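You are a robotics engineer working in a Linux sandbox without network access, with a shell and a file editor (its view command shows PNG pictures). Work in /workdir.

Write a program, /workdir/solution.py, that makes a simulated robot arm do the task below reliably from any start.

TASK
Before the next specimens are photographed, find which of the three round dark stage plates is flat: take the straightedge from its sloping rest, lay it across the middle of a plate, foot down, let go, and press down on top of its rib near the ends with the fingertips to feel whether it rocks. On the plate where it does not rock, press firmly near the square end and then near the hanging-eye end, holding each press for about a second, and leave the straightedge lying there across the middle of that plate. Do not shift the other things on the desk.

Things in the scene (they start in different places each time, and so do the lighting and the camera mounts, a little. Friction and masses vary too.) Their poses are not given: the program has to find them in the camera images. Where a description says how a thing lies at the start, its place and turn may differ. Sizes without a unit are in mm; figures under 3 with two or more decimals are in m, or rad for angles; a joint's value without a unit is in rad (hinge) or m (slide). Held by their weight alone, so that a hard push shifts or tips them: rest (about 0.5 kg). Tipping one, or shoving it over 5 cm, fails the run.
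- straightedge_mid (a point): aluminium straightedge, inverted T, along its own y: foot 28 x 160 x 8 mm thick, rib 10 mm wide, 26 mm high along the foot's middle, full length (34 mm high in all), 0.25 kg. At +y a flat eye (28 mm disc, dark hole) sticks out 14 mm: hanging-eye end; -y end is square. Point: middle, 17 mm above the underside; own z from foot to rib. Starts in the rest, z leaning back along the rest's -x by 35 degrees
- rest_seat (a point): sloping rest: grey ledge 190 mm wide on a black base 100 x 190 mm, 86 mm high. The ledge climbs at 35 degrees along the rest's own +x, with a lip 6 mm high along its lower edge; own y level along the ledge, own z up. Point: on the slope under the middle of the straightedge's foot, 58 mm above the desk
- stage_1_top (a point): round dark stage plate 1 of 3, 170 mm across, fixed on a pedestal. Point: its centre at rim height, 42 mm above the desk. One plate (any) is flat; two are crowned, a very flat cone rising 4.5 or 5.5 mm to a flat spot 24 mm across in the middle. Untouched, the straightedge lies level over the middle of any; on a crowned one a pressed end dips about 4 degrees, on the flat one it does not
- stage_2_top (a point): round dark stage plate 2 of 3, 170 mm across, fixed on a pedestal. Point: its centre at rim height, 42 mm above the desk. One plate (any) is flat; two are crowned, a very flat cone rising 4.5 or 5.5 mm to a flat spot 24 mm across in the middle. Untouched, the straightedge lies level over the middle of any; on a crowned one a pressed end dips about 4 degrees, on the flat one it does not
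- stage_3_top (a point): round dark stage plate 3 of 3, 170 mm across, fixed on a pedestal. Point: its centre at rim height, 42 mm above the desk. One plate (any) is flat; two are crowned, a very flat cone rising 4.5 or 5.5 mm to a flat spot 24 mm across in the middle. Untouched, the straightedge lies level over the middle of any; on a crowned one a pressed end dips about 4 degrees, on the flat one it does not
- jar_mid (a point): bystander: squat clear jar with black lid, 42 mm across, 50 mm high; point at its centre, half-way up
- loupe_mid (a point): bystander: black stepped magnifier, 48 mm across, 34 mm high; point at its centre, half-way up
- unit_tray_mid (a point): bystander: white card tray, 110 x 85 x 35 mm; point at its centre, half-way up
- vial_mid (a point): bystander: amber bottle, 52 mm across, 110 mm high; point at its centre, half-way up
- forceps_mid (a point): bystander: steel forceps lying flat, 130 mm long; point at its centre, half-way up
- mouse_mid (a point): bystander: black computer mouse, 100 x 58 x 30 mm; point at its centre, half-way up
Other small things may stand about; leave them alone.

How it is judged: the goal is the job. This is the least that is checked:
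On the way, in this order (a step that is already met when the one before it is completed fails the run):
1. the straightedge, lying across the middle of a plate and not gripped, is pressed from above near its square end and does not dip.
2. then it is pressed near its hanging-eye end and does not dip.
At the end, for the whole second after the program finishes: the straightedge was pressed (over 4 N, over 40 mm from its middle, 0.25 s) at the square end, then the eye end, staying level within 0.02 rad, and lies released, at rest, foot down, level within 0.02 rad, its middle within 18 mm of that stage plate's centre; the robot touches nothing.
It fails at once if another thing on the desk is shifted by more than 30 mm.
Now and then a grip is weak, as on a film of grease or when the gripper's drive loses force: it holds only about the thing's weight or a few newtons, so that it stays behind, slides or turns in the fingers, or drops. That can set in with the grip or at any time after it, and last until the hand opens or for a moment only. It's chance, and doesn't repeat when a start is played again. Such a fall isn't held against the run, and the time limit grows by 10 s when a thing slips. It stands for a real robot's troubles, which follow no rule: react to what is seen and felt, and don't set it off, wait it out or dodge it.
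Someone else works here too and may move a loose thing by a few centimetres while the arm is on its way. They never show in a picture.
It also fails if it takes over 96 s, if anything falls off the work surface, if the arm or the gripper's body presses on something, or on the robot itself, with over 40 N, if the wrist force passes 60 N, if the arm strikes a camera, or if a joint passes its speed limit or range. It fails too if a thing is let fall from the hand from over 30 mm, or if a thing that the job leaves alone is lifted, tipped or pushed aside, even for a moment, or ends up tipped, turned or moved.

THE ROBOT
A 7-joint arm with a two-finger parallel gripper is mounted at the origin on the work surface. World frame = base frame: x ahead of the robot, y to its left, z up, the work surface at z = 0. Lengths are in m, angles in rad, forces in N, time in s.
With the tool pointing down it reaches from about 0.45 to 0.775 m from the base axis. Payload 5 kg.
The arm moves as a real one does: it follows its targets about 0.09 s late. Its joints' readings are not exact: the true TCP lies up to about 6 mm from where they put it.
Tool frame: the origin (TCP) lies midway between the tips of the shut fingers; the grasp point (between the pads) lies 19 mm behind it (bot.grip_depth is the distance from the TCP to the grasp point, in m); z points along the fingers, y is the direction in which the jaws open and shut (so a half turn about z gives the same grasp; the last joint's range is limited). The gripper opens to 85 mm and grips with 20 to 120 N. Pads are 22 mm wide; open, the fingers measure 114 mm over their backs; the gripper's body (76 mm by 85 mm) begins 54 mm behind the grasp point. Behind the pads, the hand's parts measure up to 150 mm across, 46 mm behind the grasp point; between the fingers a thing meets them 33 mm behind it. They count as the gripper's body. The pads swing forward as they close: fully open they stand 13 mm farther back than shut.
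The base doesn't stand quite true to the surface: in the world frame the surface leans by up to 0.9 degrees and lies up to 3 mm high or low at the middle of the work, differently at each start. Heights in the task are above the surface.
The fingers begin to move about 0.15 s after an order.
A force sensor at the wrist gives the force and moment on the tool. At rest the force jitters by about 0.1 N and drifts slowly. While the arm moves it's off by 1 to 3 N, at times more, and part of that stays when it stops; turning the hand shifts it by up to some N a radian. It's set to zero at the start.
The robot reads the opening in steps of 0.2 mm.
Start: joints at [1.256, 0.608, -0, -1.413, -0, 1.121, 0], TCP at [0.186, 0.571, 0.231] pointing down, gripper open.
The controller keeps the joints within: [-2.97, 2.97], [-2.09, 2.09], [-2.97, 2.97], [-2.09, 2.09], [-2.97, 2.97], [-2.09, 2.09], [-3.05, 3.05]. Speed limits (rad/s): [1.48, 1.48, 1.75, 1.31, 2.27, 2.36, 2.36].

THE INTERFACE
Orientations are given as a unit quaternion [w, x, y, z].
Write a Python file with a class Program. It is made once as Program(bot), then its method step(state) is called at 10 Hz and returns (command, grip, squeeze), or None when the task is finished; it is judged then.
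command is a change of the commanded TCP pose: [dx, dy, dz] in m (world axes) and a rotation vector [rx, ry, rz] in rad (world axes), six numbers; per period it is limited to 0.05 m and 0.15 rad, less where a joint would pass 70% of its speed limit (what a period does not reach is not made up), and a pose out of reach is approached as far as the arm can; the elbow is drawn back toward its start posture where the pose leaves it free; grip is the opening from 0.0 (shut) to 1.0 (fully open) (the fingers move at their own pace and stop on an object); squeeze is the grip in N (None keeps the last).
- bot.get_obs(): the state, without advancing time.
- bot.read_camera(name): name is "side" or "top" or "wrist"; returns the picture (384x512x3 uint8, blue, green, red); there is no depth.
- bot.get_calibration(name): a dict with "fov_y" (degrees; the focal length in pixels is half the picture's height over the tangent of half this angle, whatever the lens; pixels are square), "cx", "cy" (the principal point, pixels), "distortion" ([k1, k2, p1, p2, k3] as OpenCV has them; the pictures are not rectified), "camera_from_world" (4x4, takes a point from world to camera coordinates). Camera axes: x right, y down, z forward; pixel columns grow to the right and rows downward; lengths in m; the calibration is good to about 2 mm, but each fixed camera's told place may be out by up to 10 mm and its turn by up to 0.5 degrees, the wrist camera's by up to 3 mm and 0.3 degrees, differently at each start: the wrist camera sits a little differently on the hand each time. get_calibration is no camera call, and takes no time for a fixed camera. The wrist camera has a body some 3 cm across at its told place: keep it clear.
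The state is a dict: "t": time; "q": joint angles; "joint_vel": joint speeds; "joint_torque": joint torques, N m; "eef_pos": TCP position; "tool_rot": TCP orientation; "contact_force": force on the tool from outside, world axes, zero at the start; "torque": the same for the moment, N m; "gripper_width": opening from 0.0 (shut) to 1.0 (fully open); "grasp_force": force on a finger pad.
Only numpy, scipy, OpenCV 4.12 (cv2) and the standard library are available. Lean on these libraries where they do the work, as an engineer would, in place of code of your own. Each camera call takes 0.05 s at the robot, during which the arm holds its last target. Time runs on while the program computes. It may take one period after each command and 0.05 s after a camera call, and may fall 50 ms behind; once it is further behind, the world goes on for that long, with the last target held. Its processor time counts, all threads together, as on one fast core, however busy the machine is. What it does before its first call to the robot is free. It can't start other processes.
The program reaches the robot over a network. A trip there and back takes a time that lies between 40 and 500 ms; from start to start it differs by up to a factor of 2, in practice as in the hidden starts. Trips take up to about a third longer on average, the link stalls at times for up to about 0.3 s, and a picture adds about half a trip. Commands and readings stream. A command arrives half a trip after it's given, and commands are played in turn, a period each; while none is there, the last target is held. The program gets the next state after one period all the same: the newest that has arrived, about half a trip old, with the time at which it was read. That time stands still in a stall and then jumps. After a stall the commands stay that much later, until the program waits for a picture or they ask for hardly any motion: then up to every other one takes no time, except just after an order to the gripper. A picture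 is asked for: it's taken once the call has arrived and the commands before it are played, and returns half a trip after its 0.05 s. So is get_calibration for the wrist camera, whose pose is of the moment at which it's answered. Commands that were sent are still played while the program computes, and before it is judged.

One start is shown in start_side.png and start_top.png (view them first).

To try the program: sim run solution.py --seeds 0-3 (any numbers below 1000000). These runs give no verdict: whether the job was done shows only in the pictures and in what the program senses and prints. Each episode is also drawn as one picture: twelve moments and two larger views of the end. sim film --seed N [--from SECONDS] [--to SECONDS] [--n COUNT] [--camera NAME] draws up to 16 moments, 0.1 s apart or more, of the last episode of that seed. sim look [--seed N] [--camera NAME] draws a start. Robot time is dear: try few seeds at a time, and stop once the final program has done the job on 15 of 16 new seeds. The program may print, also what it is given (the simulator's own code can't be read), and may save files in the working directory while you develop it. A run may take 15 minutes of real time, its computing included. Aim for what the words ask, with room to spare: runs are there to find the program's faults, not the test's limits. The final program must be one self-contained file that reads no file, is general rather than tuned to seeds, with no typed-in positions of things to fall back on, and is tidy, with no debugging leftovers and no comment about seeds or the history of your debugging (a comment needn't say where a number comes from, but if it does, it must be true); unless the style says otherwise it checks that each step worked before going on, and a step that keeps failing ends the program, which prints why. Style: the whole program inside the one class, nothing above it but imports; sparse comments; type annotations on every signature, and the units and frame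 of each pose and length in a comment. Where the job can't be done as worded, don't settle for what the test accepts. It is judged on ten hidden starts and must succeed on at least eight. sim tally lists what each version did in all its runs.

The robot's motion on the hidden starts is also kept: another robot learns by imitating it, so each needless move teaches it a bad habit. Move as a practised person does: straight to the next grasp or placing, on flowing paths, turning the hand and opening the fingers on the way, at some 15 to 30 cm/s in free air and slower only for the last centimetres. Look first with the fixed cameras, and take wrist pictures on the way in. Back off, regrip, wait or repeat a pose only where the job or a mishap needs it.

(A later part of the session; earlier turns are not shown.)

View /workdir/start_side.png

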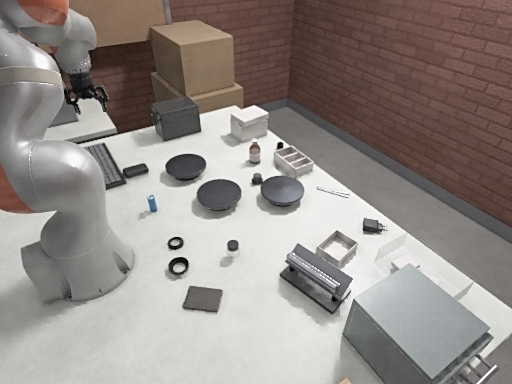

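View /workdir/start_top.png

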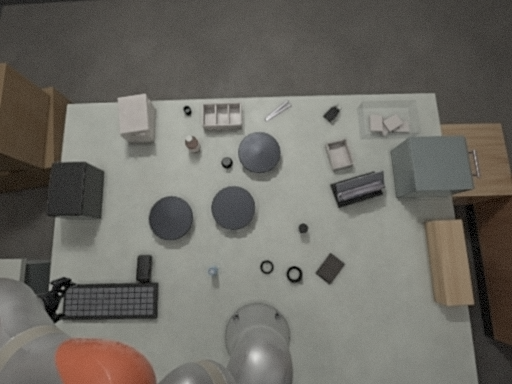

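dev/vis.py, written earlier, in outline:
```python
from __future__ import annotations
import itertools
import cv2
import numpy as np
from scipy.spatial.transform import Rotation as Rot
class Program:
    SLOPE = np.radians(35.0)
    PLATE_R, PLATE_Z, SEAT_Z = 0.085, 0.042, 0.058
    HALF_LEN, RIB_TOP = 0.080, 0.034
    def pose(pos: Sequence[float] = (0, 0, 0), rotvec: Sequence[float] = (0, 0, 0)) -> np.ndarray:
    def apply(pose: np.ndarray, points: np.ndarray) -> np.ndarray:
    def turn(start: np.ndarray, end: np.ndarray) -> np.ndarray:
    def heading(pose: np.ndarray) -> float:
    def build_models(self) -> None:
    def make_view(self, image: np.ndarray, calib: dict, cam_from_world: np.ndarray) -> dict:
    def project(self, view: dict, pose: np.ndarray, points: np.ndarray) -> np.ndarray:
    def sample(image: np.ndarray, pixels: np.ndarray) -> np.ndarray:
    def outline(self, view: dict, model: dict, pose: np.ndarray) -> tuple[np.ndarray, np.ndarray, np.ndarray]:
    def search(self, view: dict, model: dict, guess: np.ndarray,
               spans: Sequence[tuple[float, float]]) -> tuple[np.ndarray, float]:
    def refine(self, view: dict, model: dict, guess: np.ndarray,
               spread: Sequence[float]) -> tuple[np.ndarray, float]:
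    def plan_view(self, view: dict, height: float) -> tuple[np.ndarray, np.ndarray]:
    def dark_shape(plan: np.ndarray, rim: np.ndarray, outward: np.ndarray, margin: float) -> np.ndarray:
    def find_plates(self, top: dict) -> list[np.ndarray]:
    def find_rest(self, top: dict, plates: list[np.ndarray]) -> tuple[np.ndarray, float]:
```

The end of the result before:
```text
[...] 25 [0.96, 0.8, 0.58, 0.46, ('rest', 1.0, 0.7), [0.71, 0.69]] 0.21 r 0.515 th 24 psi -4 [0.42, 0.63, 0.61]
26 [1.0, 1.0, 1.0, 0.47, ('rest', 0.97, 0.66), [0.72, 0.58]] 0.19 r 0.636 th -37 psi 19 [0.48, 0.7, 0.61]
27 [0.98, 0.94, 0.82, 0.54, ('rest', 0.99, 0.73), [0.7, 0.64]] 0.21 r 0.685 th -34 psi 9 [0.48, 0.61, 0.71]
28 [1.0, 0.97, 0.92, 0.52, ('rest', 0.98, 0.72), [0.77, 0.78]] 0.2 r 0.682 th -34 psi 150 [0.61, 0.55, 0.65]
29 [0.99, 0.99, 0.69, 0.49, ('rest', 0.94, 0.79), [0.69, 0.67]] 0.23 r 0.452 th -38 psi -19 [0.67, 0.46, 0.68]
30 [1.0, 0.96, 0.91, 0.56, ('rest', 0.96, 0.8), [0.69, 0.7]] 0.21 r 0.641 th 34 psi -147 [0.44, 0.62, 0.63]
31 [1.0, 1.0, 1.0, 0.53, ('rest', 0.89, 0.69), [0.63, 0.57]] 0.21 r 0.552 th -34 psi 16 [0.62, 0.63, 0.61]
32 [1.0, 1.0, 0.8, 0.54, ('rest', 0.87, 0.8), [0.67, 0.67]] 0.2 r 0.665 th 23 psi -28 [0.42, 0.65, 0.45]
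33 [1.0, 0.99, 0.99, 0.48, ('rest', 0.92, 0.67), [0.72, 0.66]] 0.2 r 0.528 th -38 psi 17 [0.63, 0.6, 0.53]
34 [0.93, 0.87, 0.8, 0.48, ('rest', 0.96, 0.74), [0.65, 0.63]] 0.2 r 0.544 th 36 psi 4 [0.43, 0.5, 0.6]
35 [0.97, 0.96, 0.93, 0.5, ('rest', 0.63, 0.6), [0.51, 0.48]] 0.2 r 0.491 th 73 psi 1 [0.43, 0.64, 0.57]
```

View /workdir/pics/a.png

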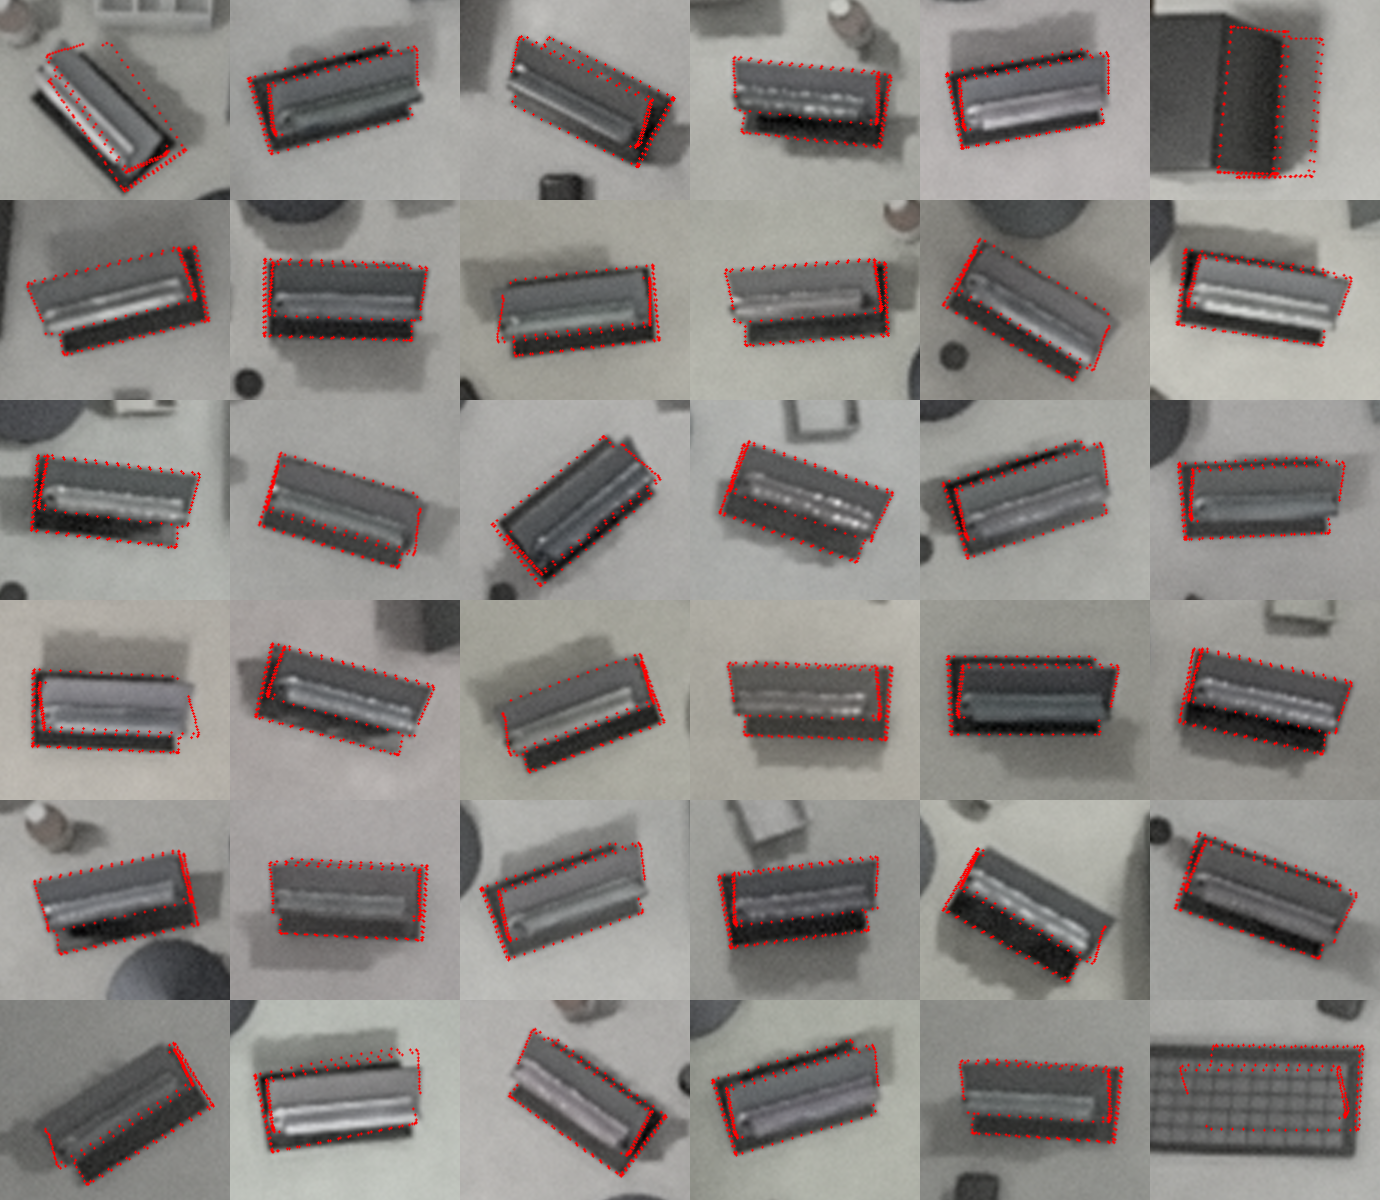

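```bash
cd /workdir; python3 - <<'E'
import sys,pickle; sys.path.insert(0,'dev')
from vis import *
P=Program();P.build_models();L,Q=pickle.load(open('data/e1.pkl','rb'));lay=pickle.load(open('data/layout.pkl','rb'))
r,pl=lay[9];print(r[:3,3],[p[:3,3] for p in pl])
p=Q[8];v=P.make_view(p['im'],p['c'],p['c']['camera_from_world'])
g,s=P.search(v,P.plate_model,pl[0],[(.024,.002),(.024,.002),(.008,.004),(0,0),(0,0),(0,0)]);g,s=P.refine(v,P.plate_model,g,(.01,.01,.01,1e-5,1e-5,1e-5));print(g[:3,3],s)
for p in Q[2:8]:
    v=P.make_view(p['im'],p['c'],p['c']['camera_from_world'])
    g,s=P.search(v,P.rest_model,r,[(.024,.002),(.024,.003),(0,.004),(0,0),(0,0),(.06,.02)]);g,s=P.refine(v,P.rest_model,g,(.01,.01,.01,.01,.01,.1));print(g[:3,3],P.heading(g),s)
    o=[]
    for f in (0,np.pi):
        b,s=P.search(v,P.bar_model,g@P.slope@P.pose(rotvec=(0,0,f)),[(.002,.001),(.016,.001),(0,0),(0,0),(0,0),(0,0)]);b,s=P.refine(v,P.bar_model,b,(.001,.005,.001,.003,.003,.01));o.append(((np.linalg.inv(g@P.slope)@b)[:3,3].round(4),round(s,2)))
    print('    ',o)
# lean needed
def need(r,delta,lim=0.425):
    psi=P.heading(r); th=np.arctan2(r[1,3],r[0,3])
    if np.cos(psi-th)<0: psi+=np.pi
    B=P.pose(r[:3,3],(0,0,psi))@P.slope; g=P.apply(B,np.array([[0,0,.024]]))[0]
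    for b in range(0,70,2):
        for s in(1,-1):
            n=(B@P.pose(rotvec=(0,np.radians(delta),0))@P.pose(rotvec=(s*np.radians(b),0,0)))[:3,2]
            if np.linalg.norm(g+n*.29-[0,0,.36])>lim: return b
for d in(0,10,20): print(d,sorted(need(r,d) for r,_ in lay))
D=[pickle.load(open(f'data/s{i}.pkl','rb')) for i in (13,25,29,35)]
cv2.imwrite('pics/a.png',np.vstack([np.hstack([d[n] for d in D]) for n in('top','side')]))
E
```

View /workdir/pics/a.png

```text
[0.58967978 0.32900906 0.05799998] [array([0.50861042, 0.10118388, 0.04199997]), array([ 0.68406239, -0.09982869,  0.04199997]), array([ 0.47563619, -0.30531031,  0.04199999])]
[0.50123994 0.09573296 0.04430945] 0.8843718783709494
[0.58286457 0.3241349  0.05957159] 0.1817895893974445 0.6795936387308543
     [(array([-0.0015,  0.0052, -0.0004]), 0.65), (array([-0.0008,  0.0049,  0.0009]), 0.54)]
[0.58177469 0.32354782 0.05908854] 0.1878621955953349 0.7432575765244962
     [(array([0.0002, 0.0052, 0.    ]), 0.65), (array([0.0003, 0.0156, 0.0006]), 0.52)]
[0.58154423 0.32346284 0.05744406] 0.18384467746807556 0.6430157822034718
     [(array([0.0008, 0.0053, 0.0001]), 0.56), (array([ 0.0007,  0.0149, -0.0001]), 0.49)]
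[0.58164942 0.32334449 0.05816194] 0.1850852106465336 0.6758817083908955
     [(array([0.001 , 0.0052, 0.0003]), 0.63), (array([ 0.0011,  0.0144, -0.0004]), 0.47)]
[0.58185294 0.32219654 0.05788122] 0.18444589314203874 0.6159761169497887
     [(array([ 0.0008,  0.0057, -0.0002]), 0.6), (array([0.0009, 0.0049, 0.0002]), 0.47)]
[0.58229088 0.32335133 0.05878887] 0.18327209340288605 0.6601239429102462
     [(array([0.0009, 0.005 , 0.    ]), 0.67), (array([ 0.0009,  0.0047, -0.0008]), 0.53)]
0 [0, 0, 0, 0, 0, 0, 0, 0, 0, 0, 0, 0, 0, 0, 0, 0, 0, 0, 0, 0, 0, 0, 0, 0, 0, 0, 0, 0, 4, 6, 16, 20, 22, 36, 38, 38]
10 [0, 0, 0, 0, 0, 0, 0, 0, 0, 0, 0, 0, 0, 0, 0, 0, 0, 0, 0, 0, 0, 0, 0, 0, 0, 0, 0, 0, 0, 0, 0, 8, 14, 30, 30, 30]
20 [0, 0, 0, 0, 0, 0, 0, 0, 0, 0, 0, 0, 0, 0, 0, 0, 0, 0, 0, 0, 0, 0, 0, 0, 0, 0, 0, 0, 0, 0, 0, 0, 2, 12, 16, 22]
```

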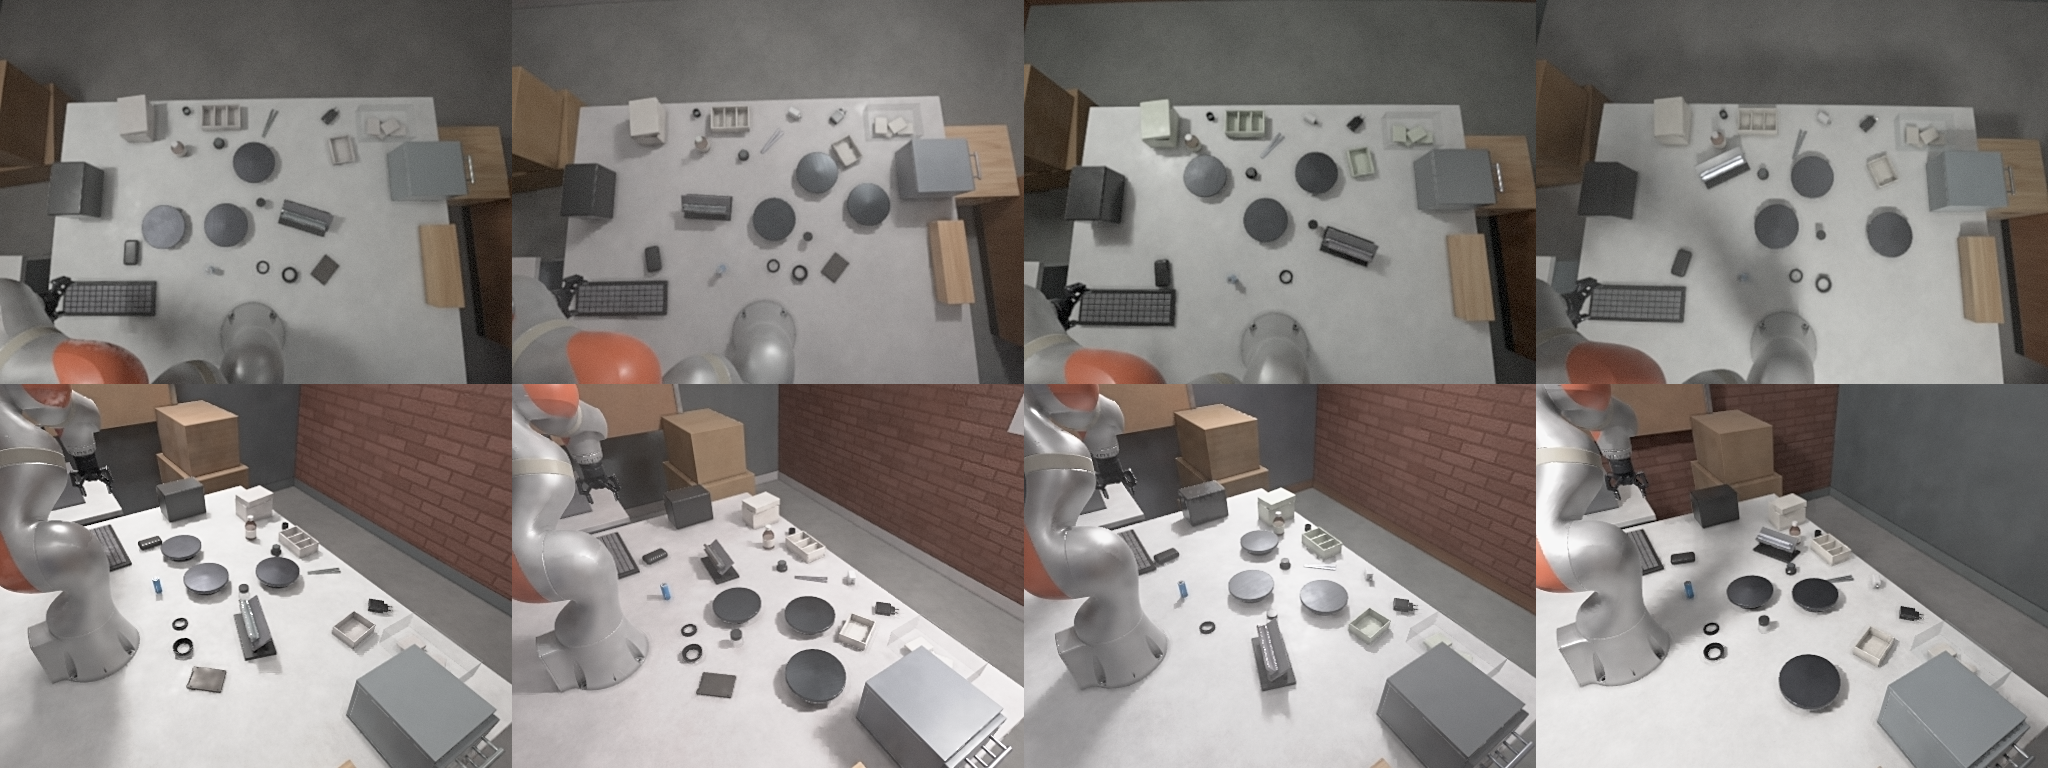

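```bash
cd /workdir; cat dev/h.py > dev/e2.py; cat >> dev/e2.py <<'E'
class Program(Base):
    name='e2'
    def down(s,v,F,mx):
        yield from s.wait(2); f0=s.st['contact_force'][2]
        for i in range(int(mx/v*10)):
            if s.st['contact_force'][2]-f0>F: break
            yield s.to(s.p-[0,0,v/10],s.R)
        yield from s.wait(5)
    def run(s):
        psi=0.184; B=Rot.from_euler('z',psi)*Rot.from_euler('y',-np.radians(35)); o=np.array([.5817,.3234,.0582])+B.apply([.0008,.0053,0])
        b=np.radians(35); R=frame(psi,np.radians(35),-b,-1); n=B.apply([0,0,1]); g=o+B.apply([0,-.005,.018])
        s.g=0.5; s.sq=60
        yield from s.move(g+[0,0,0.09],frame(psi,0.4,-b,-1),3.5); yield from s.wait(2); s.snap()
        yield from s.move(g+n*.03,R,1.2); s.tag='in'; yield from s.move(g,R,1.0); s.g=0; s.tag='close'; yield from s.wait(9); s.snap()
        s.tag='lift'; yield from s.move(g+[0,0,.08],R,1.0); s.tag=''
        c=np.array([.5012,.0957,.0443]); R=frame(psi,0,-b,-1); ax=Rot.from_euler('z',psi).apply([0,1,0])
        yield from s.move(c-ax*.005+[0,0,.1],R,2); yield from s.move(c-ax*.005+[0,0,.05],R,.8); s.snap()
        yield from s.move(c-ax*.005+[0,0,.028],R,.6); s.tag='place'
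        yield from s.down(.004,2,.016); s.g=.45; s.tag='open'; yield from s.wait(6); s.tag=''
        yield from s.move(c+[0,0,.065],R,.8); s.snap(); R=frame(psi,0,0,-1)
        yield from s.move(c+[0,0,.065],R,1.2); s.snap(); s.g=0; yield from s.wait(6); s.snap()
        for d in(0,-.068):
            yield from s.move(c+ax*d+[0,0,.05],R,.6); yield from s.move(c+ax*d+[0,0,.043],R,.4); s.tag='press'
            yield from s.down(.004,3,.016); s.snap(); s.tag='up'; yield from s.move(s.p+[0,0,.01],R,.4); s.tag=''
        yield from s.move([.47,0,.14],R,1.2); s.tag='reach'
        yield from s.move([.45,0,.11],R,.6); yield from s.move([.40,0,.11],R,1.5,True); yield from s.wait(4); yield from s.move([.45,0,.11],R,1,True); yield from s.wait(4)
E
sim run dev/e2.py --seeds 9; python3 - <<'E'
import pickle,cv2,numpy as np
L,P=pickle.load(open('/workdir/data/e2.pkl','rb'))
I=[p['im'] for p in P];I+=[I[0]*0]
cv2.imwrite('/workdir/pics/a.png',np.vstack([np.hstack(I[i*3:i*3+3]) for i in range(3)]))
np.set_printoptions(precision=2,suppress=True,linewidth=200)
for i,l in enumerate(L):
    if l['tag']: print(round(l['t'],2),l['tag'],round(l['cp'][2]*1e3,1),l['eef_pos']*1e3,l['contact_force'],l['torque'],round(l['gripper_width']*85,1),round(l['grasp_force'],1),round(l['q'][3],3))
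E
```

View /workdir/pics/a.png

```text
seed 9: ran (32.24 s)
  peaks (forces smoothed over 0.04 s; joint_speed as a share of its limit): {'wrist_N': 32.48, 'joint_speed': 0.51}
seed 9 drawn, picture: /workdir/pics/film_38_9.png
1 run
5.11 in 97.3 [556.08 318.94 101.45] [-0.6   0.07 -0.2 ] [ 0.54  0.63 -0.01] 42.4 0.0 -1.476
5.21 in 95.4 [555.38 318.85  98.82] [-0.92  0.02 -0.49] [0.55 0.65 0.01] 42.4 0.0 -1.482
5.31 in 92.7 [555.37 318.85  97.65] [-0.89 -0.03 -1.1 ] [0.54 0.65 0.  ] 42.4 0.0 -1.483
5.41 in 89.3 [556.25 319.    96.48] [-0.2  -0.29 -0.08] [0.52 0.63 0.01] 42.4 0.0 -1.48
5.51 in 85.7 [557.78 319.28  94.29] [-1.11 -0.07 -0.22] [ 0.5   0.64 -0.  ] 42.4 0.0 -1.475
5.61 in 82.1 [559.83 319.66  91.32] [-1.    0.09 -0.38] [0.51 0.62 0.01] 42.4 0.0 -1.468
5.71 in 78.7 [562.2  320.1   87.87] [-0.54 -0.88 -0.5 ] [ 0.52  0.62 -0.01] 42.4 0.0 -1.46
5.81 in 76.0 [564.69 320.55  84.25] [-1.06 -0.17 -0.52] [0.51 0.64 0.01] 42.4 0.0 -1.451
5.91 in 74.1 [567.09 320.99  80.74] [-0.95  0.06 -0.74] [0.51 0.64 0.  ] 42.4 0.0 -1.442
6.01 in 73.4 [569.21 321.36  77.65] [-0.44  0.18 -0.58] [0.53 0.66 0.01] 42.4 0.0 -1.435
6.11 close 73.4 [570.87 321.65  75.27] [-0.67 -0.22 -0.27] [0.54 0.62 0.02] 42.4 0.0 -1.429
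6.21 close 73.4 [571.8  321.82  73.87] [-0.64 -0.01 -0.77] [ 0.51  0.66 -0.01] 42.4 0.0 -1.425
6.31 close 73.4 [572.1  321.89  73.43] [-0.73 -0.03 -0.51] [ 0.52  0.64 -0.01] 42.4 0.0 -1.424
6.41 close 73.4 [572.14 321.91  73.4 ] [-0.49 -0.21 -0.86] [0.52 0.64 0.  ] 34.3 0.0 -1.424
6.51 close 73.4 [572.14 321.92  73.4 ] [-0.61 -0.3  -0.78] [ 0.52  0.65 -0.  ] 19.4 0.0 -1.424
6.61 close 73.4 [572.08 321.92  73.32] [-1.37 -0.6  -2.78] [ 0.65  0.98 -0.09] 8.6 60.9 -1.424
6.71 close 73.4 [572.06 321.91  73.31] [-1.28 -0.07 -1.98] [ 0.63  0.93 -0.09] 8.6 60.9 -1.424
6.81 close 73.4 [572.06 321.91  73.31] [-1.65 -0.54 -1.73] [ 0.61  0.92 -0.07] 8.6 60.9 -1.424
6.91 close 73.4 [572.07 321.91  73.31] [-1.48 -0.34 -1.95] [ 0.61  0.9  -0.09] 8.6 61.0 -1.424
7.01 lift 75.6 [572.06 321.91  73.31] [-1.59 -0.36 -1.85] [ 0.6   0.92 -0.08] 8.6 61.0 -1.424
7.36 lift 81.7 [572.07 321.91  73.32] [-1.74 -0.38 -1.84] [ 0.61  0.92 -0.1 ] 8.6 61.0 -1.424
7.46 lift 90.7 [572.02 321.91  74.23] [-0.74  0.17 -3.8 ] [0.82 1.03 0.01] 8.6 60.9 -1.425
7.56 lift 101.6 [571.99 321.89  78.06] [-1.18 -0.16 -3.98] [ 0.83  1.04 -0.02] 8.6 60.9 -1.427
7.66 lift 113.4 [572.01 321.91  85.24] [-1.33 -0.44 -3.64] [0.82 1.03 0.01] 8.6 60.9 -1.43
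7.76 lift 125.2 [572.03 321.94  94.93] [-0.71  0.27 -4.06] [ 0.81  1.03 -0.02] 8.6 60.9 -1.434
7.86 lift 136.1 [572.05 321.97 106.16] [-0.45  0.06 -4.97] [0.81 1.01 0.  ] 8.6 60.9 -1.438
7.96 lift 145.1 [572.08 321.97 117.96] [-0.48  0.37 -3.28] [0.79 1.04 0.  ] 8.6 60.9 -1.441
8.07 lift 151.2 [572.08 321.98 130.29] [-0.22  0.05 -2.92] [ 0.8   1.02 -0.01] 8.6 60.9 -1.444
8.16 lift 153.4 [572.1  321.99 139.45] [-0.57  0.13 -3.17] [ 0.81  0.99 -0.  ] 8.6 60.9 -1.445
11.91 place 72.3 [502.06  90.82  76.35] [-0.89 -0.52 -3.09] [ 0.98  0.2  -0.01] 8.6 60.7 -1.708
12.01 place 72.3 [502.03  90.8   73.31] [-0.59 -0.6  -3.4 ] [0.98 0.2  0.  ] 8.6 60.7 -1.707
12.11 place 71.9 [502.03  90.8   72.28] [-1.05 -0.09 -3.51] [0.97 0.19 0.01] 8.6 60.7 -1.707
12.21 place 71.5 [502.05  90.8   72.21] [-1.17 -0.57 -3.17] [0.97 0.18 0.  ] 8.6 60.7 -1.707
12.31 place 71.1 [502.08  90.82  72.02] [-0.68 -0.21 -3.15] [ 0.96  0.18 -0.  ] 8.6 60.7 -1.707
12.41 place 70.7 [502.08  90.83  71.64] [-1.    0.08 -3.12] [0.98 0.19 0.01] 8.6 60.7 -1.707
12.51 place 70.3 [502.07  90.82  71.25] [-0.88 -0.44 -3.1 ] [ 0.99  0.2  -0.01] 8.6 60.7 -1.707
12.61 place 69.9 [502.07  90.82  70.85] [-0.82 -0.12 -3.4 ] [0.97 0.2  0.01] 8.6 60.7 -1.707
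12.71 place 69.5 [502.07  90.82  70.45] [-0.58 -0.34 -3.12] [0.97 0.18 0.  ] 8.6 60.7 -1.707
12.81 place 69.1 [502.07  90.82  70.05] [-1.32 -0.35 -2.99] [ 0.96  0.18 -0.  ] 8.6 60.7 -1.707
12.91 place 68.7 [502.07  90.82  69.65] [-1.01 -0.49 -2.89] [0.98 0.2  0.  ] 8.6 60.7 -1.706
13.01 place 68.3 [502.07  90.82  69.24] [-0.86 -0.45 -3.16] [0.97 0.19 0.03] 8.6 60.7 -1.706
13.11 place 67.9 [502.07  90.82  68.85] [-0.85 -0.36 -2.99] [ 0.98  0.19 -0.01] 8.6 60.7 -1.706
13.21 place 67.5 [502.07  90.82  68.44] [-1.01 -0.8  -3.01] [0.97 0.2  0.01] 8.6 60.7 -1.706
13.31 place 67.1 [502.07  90.82  68.05] [-0.82 -0.84 -3.29] [0.95 0.19 0.  ] 8.6 60.7 -1.706
13.41 place 66.7 [502.07  90.82  67.65] [-1.26 -0.38 -3.37] [0.97 0.18 0.01] 8.6 60.7 -1.706
13.51 place 66.3 [502.07  90.82  67.24] [-1.08 -0.53 -3.48] [ 0.98  0.2  -0.02] 8.6 60.7 -1.706
13.61 place 66.3 [502.14  90.76  67.06] [-1.94  1.22  8.98] [-0.22  0.19 -0.1 ] 8.6 62.4 -1.706
13.71 place 66.3 [502.24  90.69  66.97] [-3.23  2.51 19.93] [-1.33  0.18 -0.2 ] 8.6 63.9 -1.705
13.81 place 66.3 [502.29  90.64  66.95] [-4.01  2.69 23.75] [-1.68  0.25 -0.3 ] 8.6 64.3 -1.705
13.91 place 66.3 [502.29  90.63  66.96] [-4.19  2.69 23.91] [-1.72  0.28 -0.31] 8.6 64.3 -1.705
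14.01 place 66.3 [502.3   90.63  66.96] [-4.08  2.59 23.63] [-1.72  0.29 -0.33] 8.6 64.3 -1.705
14.11 open 66.3 [502.3   90.63  66.96] [-4.17  2.66 23.61] [-1.74  0.27 -0.32] 8.6 64.3 -1.705
14.21 open 66.3 [502.3   90.63  66.96] [-4.06  2.44 23.7 ] [-1.74  0.29 -0.32] 8.6 64.3 -1.705
14.31 open 66.3 [502.3   90.63  66.96] [-4.02  2.63 23.88] [-1.73  0.28 -0.31] 8.6 64.3 -1.705
14.41 open 66.3 [502.2   90.77  66.47] [-0.64 -0.5  -0.53] [ 0.63  0.13 -0.01] 16.9 0.0 -1.705
14.51 open 66.3 [502.12  90.79  66.31] [-0.74 -0.74 -0.29] [ 0.64  0.12 -0.  ] 31.8 0.0 -1.705
14.61 open 66.3 [502.12  90.78  66.3 ] [-0.69 -0.73 -0.41] [ 0.61  0.12 -0.01] 38.2 0.0 -1.705
19.06 press 87.3 [501.21  95.7   89.84] [-0.5  -0.73  0.01] [-0.   -0.01  0.03] 0.0 0.0 -1.796
19.16 press 87.3 [501.18  95.69  88.02] [-1.04 -0.55 -0.39] [ 0.01 -0.02  0.03] 0.0 0.0 -1.797
19.26 press 86.9 [501.17  95.69  87.35] [-0.29 -0.07 -0.6 ] [0. 0. 0.] 0.0 0.0 -1.797
19.36 press 86.5 [501.19  95.7   87.3 ] [-0.4  -0.11 -0.24] [ 0.01 -0.   -0.  ] 0.0 0.0 -1.797
19.46 press 86.1 [501.21  95.7   87.12] [-0.63  0.24 -0.45] [-0.01  0.01 -0.01] 0.0 0.0 -1.797
19.56 press 85.7 [501.2   95.7   86.74] [-0.66 -0.37 -0.16] [ 0.    0.   -0.01] 0.0 0.0 -1.797
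19.66 press 85.3 [501.2   95.7   86.34] [-0.5  -0.19 -0.06] [-0.01  0.    0.02] 0.0 0.0 -1.797
19.76 press 84.9 [501.2   95.7   85.94] [-0.65 -0.39  0.16] [ 0.01 -0.02  0.  ] 0.0 0.0 -1.797
19.86 press 84.5 [501.2   95.7   85.54] [-0.6   0.15 -0.33] [-0.02 -0.02  0.01] 0.0 0.0 -1.797
19.96 press 84.1 [501.2   95.7   85.14] [-0.98 -0.18 -0.52] [0.02 0.01 0.01] 0.0 0.0 -1.797
20.06 press 83.7 [501.2   95.7   84.74] [-0.6  -0.14 -0.5 ] [-0.02 -0.01  0.03] 0.0 0.0 -1.797
20.16 press 83.3 [501.2   95.7   84.34] [-0.86 -0.22 -0.56] [-0.02 -0.02  0.  ] 0.0 0.0 -1.797
20.26 press 82.9 [501.2   95.7   83.94] [-0.91 -0.29  0.11] [-0.01  0.02  0.02] 0.0 0.4 -1.797
20.36 press 82.9 [501.3   95.71  83.75] [-3.78 -0.52 16.01] [-0.14  0.62  0.01] 0.0 8.2 -1.797
20.46 press 82.9 [501.43  95.74  83.63] [-6.19 -1.03 29.35] [-0.25  1.17  0.02] 0.0 14.7 -1.797
20.56 press 82.9 [501.55  95.76  83.6 ] [-6.27 -1.28 31.82] [-0.22  1.17  0.02] 0.0 16.0 -1.797
20.66 press 82.9 [501.59  95.77  83.6 ] [-6.38 -1.19 31.89] [-0.22  1.17  0.01] 0.0 16.0 -1.797
20.76 press 82.9 [501.59  95.77  83.6 ] [-6.42 -1.23 31.94] [-0.25  1.18  0.  ] 0.0 16.0 -1.797
20.86 up 84.5 [501.59  95.77  83.6 ] [-6.41 -0.98 31.99] [-0.24  1.17 -0.01] 0.0 16.0 -1.797
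21.21 up 87.9 [501.59  95.75  83.6 ] [-6.21 -1.45 31.45] [-0.29  1.16  0.02] 0.0 16.0 -1.797
21.31 up 91.3 [501.39  95.72  83.97] [-0.94 -0.46  0.05] [-0.02 -0.02  0.01] 0.0 0.3 -1.797
21.41 up 92.9 [501.17  95.7   85.95] [-0.8   0.06 -0.49] [ 0.01 -0.01  0.04] 0.0 0.0 -1.797
22.51 press 87.3 [513.66  28.84  89.84] [-0.78 -0.02 -0.58] [-0.   -0.02  0.01] 0.0 0.0 -1.783
22.61 press 87.3 [513.62  28.86  88.02] [-0.59 -0.14 -0.23] [-0.    0.01  0.01] 0.0 0.0 -1.784
22.72 press 86.9 [513.61  28.86  87.34] [-0.6  -0.54 -0.6 ] [-0.01 -0.01  0.01] 0.0 0.0 -1.784
22.81 press 86.5 [513.63  28.85  87.29] [-0.96 -0.39  0.11] [ 0.   -0.02  0.01] 0.0 0.0 -1.784
22.92 press 86.1 [513.65  28.85  87.09] [-1.1  -0.01  0.02] [-0.   -0.    0.02] 0.0 0.0 -1.784
23.01 press 85.7 [513.65  28.84  86.74] [-1.   -0.3  -0.13] [ 0.01 -0.    0.01] 0.0 0.0 -1.784
23.11 press 85.3 [513.64  28.85  86.34] [-1.18 -0.36 -0.11] [ 0.01 -0.01  0.  ] 0.0 0.0 -1.784
23.21 press 84.9 [513.64  28.85  85.94] [-0.95 -0.13 -0.34] [-0.   -0.    0.01] 0.0 0.0 -1.784
23.31 press 84.5 [513.65  28.84  85.54] [-0.96 -0.05 -0.04] [ 0.   -0.01  0.02] 0.0 0.0 -1.784
23.41 press 84.1 [513.64  28.84  85.14] [-0.59  0.01  0.17] [ 0.   -0.    0.02] 0.0 0.0 -1.784
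23.51 press 83.7 [513.65  28.85  84.74] [-0.81  0.22 -0.08] [-0.    0.    0.02] 0.0 0.0 -1.784
23.61 press 83.3 [513.64  28.84  84.34] [-0.71 -0.19 -0.17] [-0.   -0.01  0.01] 0.0 0.0 -1.784
23.71 press 82.9 [513.67  28.81  83.96] [-0.65 -0.89  0.85] [-0.16 -0.02  0.01] 0.0 0.5 -1.784
23.81 press 82.5 [513.69  28.8   83.57] [-0.68 -0.78  0.87] [-0.17 -0.03  0.03] 0.0 0.6 -1.784
23.91 press 82.1 [513.7   28.79  83.18] [-0.86 -1.03  1.37] [-0.18 -0.03  0.01] 0.0 0.7 -1.784
24.01 press 81.7 [513.7   28.79  82.78] [-0.31 -1.3   1.28] [-0.19 -0.04 -0.  ] 0.0 0.7 -1.784
24.11 press 81.3 [513.7   28.79  82.38] [-0.73 -1.26  1.17] [-0.18 -0.06  0.01] 0.0 0.8 -1.784
24.21 press 80.9 [513.71  28.78  81.99] [-0.78 -1.23  1.02] [-0.21 -0.03 -0.  ] 0.0 0.8 -1.785
24.31 press 80.5 [513.71  28.78  81.59] [-0.62 -1.19  1.92] [-0.21 -0.03  0.01] 0.0 0.9 -1.785
24.41 press 80.1 [513.72  28.78  81.19] [-0.33 -1.42  1.62] [-0.22 -0.04  0.  ] 0.0 0.9 -1.785
24.51 press 79.7 [513.72  28.77  80.79] [-0.37 -1.31  1.45] [-0.22 -0.03  0.02] 0.0 1.0 -1.785
24.61 press 79.7 [513.74  28.76  80.41] [-0.66 -1.44  3.91] [-0.27  0.02  0.01] 0.0 2.2 -1.785
24.71 press 79.7 [513.83  28.76  80.17] [-2.31 -1.77 14.13] [-0.26  0.35  0.03] 0.0 7.1 -1.785
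24.81 press 79.7 [513.92  28.77  80.11] [-3.1  -1.43 17.81] [-0.22  0.51  0.02] 0.0 9.0 -1.784
24.91 press 79.7 [513.93  28.78  80.11] [-3.05 -1.53 17.8 ] [-0.23  0.54  0.02] 0.0 8.9 -1.784
25.01 press 79.7 [513.93  28.77  80.11] [-3.01 -1.81 17.86] [-0.24  0.53  0.02] 0.0 8.9 -1.784
25.11 up 81.3 [513.93  28.78  80.11] [-3.27 -1.57 18.17] [-0.22  0.52  0.05] 0.0 8.9 -1.784
25.46 up 84.7 [513.93  28.77  80.11] [-3.12 -1.7  17.81] [-0.2   0.52  0.03] 0.0 8.9 -1.784
25.56 up 88.1 [513.8   28.79  80.62] [-0.89 -0.7   1.07] [-0.03 -0.   -0.  ] -0.0 0.7 -1.785
25.66 up 89.7 [513.62  28.87  82.75] [-0.7   0.07  0.07] [0.08 0.01 0.02] -0.0 0.3 -1.784
26.96 reach 137.8 [472.4    1.54 137.3 ] [-0.74 -0.49 -0.43] [-0.02  0.01 -0.  ] 0.0 0.0 -1.896
27.06 reach 132.2 [470.67   0.37 139.33] [-0.79 -0.32  0.22] [0.01 0.   0.01] 0.0 0.0 -1.9
27.16 reach 125.0 [469.47   0.01 138.96] [-0.83 -0.47 -0.24] [-0.02 -0.03  0.03] 0.0 0.0 -1.904
27.26 reach 117.8 [467.02  -0.01 135.38] [-1.1   0.04  0.37] [-0.    0.01  0.  ] 0.0 0.0 -1.913
27.36 reach 112.2 [462.92  -0.   129.23] [-0.05 -0.58  0.05] [-0.   -0.01  0.  ] 0.0 0.0 -1.928
27.46 reach 110.0 [458.12  -0.   122.1 ] [-0.36 -0.44 -0.12] [-0.02 -0.01  0.01] 0.0 0.0 -1.945
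27.56 reach 110.0 [453.76  -0.   115.64] [-1.25 -0.38 -0.47] [-0.01 -0.    0.02] 0.0 0.0 -1.96
27.66 reach 110.0 [450.94  -0.   111.51] [-0.58 -0.38 -0.55] [-0.01  0.03  0.01] 0.0 0.0 -1.969
27.76 reach 110.0 [448.52  -0.   110.12] [-0.52  0.   -0.75] [-0.02 -0.02 -0.  ] 0.0 0.0 -1.977
27.86 reach 110.0 [445.32  -0.   109.99] [-1.1  -0.31 -0.68] [ 0.   -0.02  0.02] 0.0 0.0 -1.986
27.96 reach 110.0 [442.01  -0.   110.  ] [-1.6  -0.42 -0.52] [-0.02 -0.    0.01] 0.0 0.0 -1.996
28.06 reach 110.0 [438.68  -0.   110.  ] [-1.3  -0.25 -0.63] [-0.01  0.    0.01] 0.0 0.0 -2.006
28.16 reach 110.0 [435.34  -0.   110.  ] [-0.26 -0.12  0.22] [-0.01 -0.01  0.02] 0.0 0.0 -2.015
28.26 reach 110.0 [432.01  -0.   110.  ] [-0.52 -0.33 -0.59] [-0.02  0.01  0.01] 0.0 0.0 -2.025
28.36 reach 110.0 [428.68  -0.   110.  ] [-0.6   0.28 -0.3 ] [-0.01  0.01  0.02] 0.0 0.0 -2.034
28.46 reach 110.0 [425.34  -0.   110.  ] [-0.98 -0.14  0.01] [ 0.   -0.    0.05] 0.0 0.0 -2.044
28.56 reach 110.0 [422.01  -0.   110.  ] [-0.85 -0.03 -0.93] [-0.   -0.02  0.02] 0.0 0.0 -2.053
28.66 reach 110.0 [418.68  -0.   110.  ] [-0.66  0.1  -0.47] [-0.    0.01  0.01] 0.0 0.0 -2.063
28.76 reach 110.0 [415.35  -0.   110.  ] [-0.97  0.18 -0.25] [-0.    0.01  0.01] 0.0 0.0 -2.072
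28.87 reach 110.0 [411.74  -0.   110.  ] [-0.91 -0.5  -0.61] [-0.01  0.01  0.01] 0.0 0.0 -2.082
28.96 reach 110.0 [409.05  -0.   110.05] [-0.78  0.02 -0.89] [-0.01  0.01  0.02] 0.0 0.0 -2.089
29.06 reach 110.0 [407.35  -0.   110.26] [-0.81  0.02 -0.47] [-0.01  0.    0.  ] 0.0 0.0 -2.093
29.16 reach 110.0 [406.59  -0.   110.57] [-0.26 -0.35 -0.56] [0.   0.   0.01] 0.0 0.0 -2.093
29.26 reach 110.0 [406.24  -0.01 110.75] [-0.62 -0.28 -0.21] [ 0.01  0.   -0.  ] 0.0 0.0 -2.093
29.37 reach 110.0 [406.19  -0.   110.77] [-0.6  -0.06 -0.32] [0.01 0.   0.01] 0.0 0.0 -2.093
29.46 reach 110.0 [406.18  -0.   110.77] [-0.53 -0.08 -0.36] [-0.01  0.    0.01] 0.0 0.0 -2.093
29.56 reach 110.0 [406.18  -0.   110.77] [-0.59 -0.07 -0.39] [-0.01 -0.01  0.02] 0.0 0.0 -2.093
29.66 reach 110.0 [408.42  -0.   110.77] [-1.16 -0.19  0.14] [-0.02 -0.    0.03] 0.0 0.0 -2.087
29.77 reach 110.0 [413.61  -0.   110.78] [-1.06 -0.22 -0.14] [-0.01 -0.01  0.03] 0.0 0.0 -2.073
29.87 reach 110.0 [418.59  -0.   110.77] [-1.43 -0.62 -0.24] [ 0.01 -0.02  0.  ] 0.0 0.0 -2.058
29.96 reach 110.0 [423.17  -0.   110.77] [-0.99 -0.03 -0.51] [-0.01 -0.01  0.02] 0.0 0.0 -2.045
30.07 reach 110.0 [428.59  -0.   110.77] [-0.9   0.37  0.09] [-0.01 -0.03  0.01] 0.0 0.0 -2.03
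30.16 reach 110.0 [433.18  -0.   110.77] [-0.84  0.19 -0.31] [-0.01 -0.01  0.01] 0.0 0.0 -2.017
30.26 reach 110.0 [438.17  -0.   110.77] [-0.5   0.23 -0.2 ] [-0.01 -0.    0.01] 0.0 0.0 -2.003
30.36 reach 110.0 [443.17  -0.   110.77] [-0.56 -0.14 -0.9 ] [-0.01  0.01  0.02] 0.0 0.0 -1.988
30.46 reach 110.0 [448.17  -0.   110.77] [-0.77 -0.53  0.09] [ 0.02 -0.01  0.01] 0.0 0.0 -1.974
30.56 reach 110.0 [453.17  -0.   110.77] [-0.78 -0.74 -0.41] [ 0.   -0.01 -0.  ] 0.0 0.0 -1.959
30.66 reach 110.0 [455.93   0.   110.76] [-0.2   0.07 -0.29] [-0.   -0.04  0.01] 0.0 0.0 -1.951
30.76 reach 110.0 [456.16  -0.   110.75] [-0.71 -0.15  0.01] [-0.    0.    0.02] 0.0 0.0 -1.95
```

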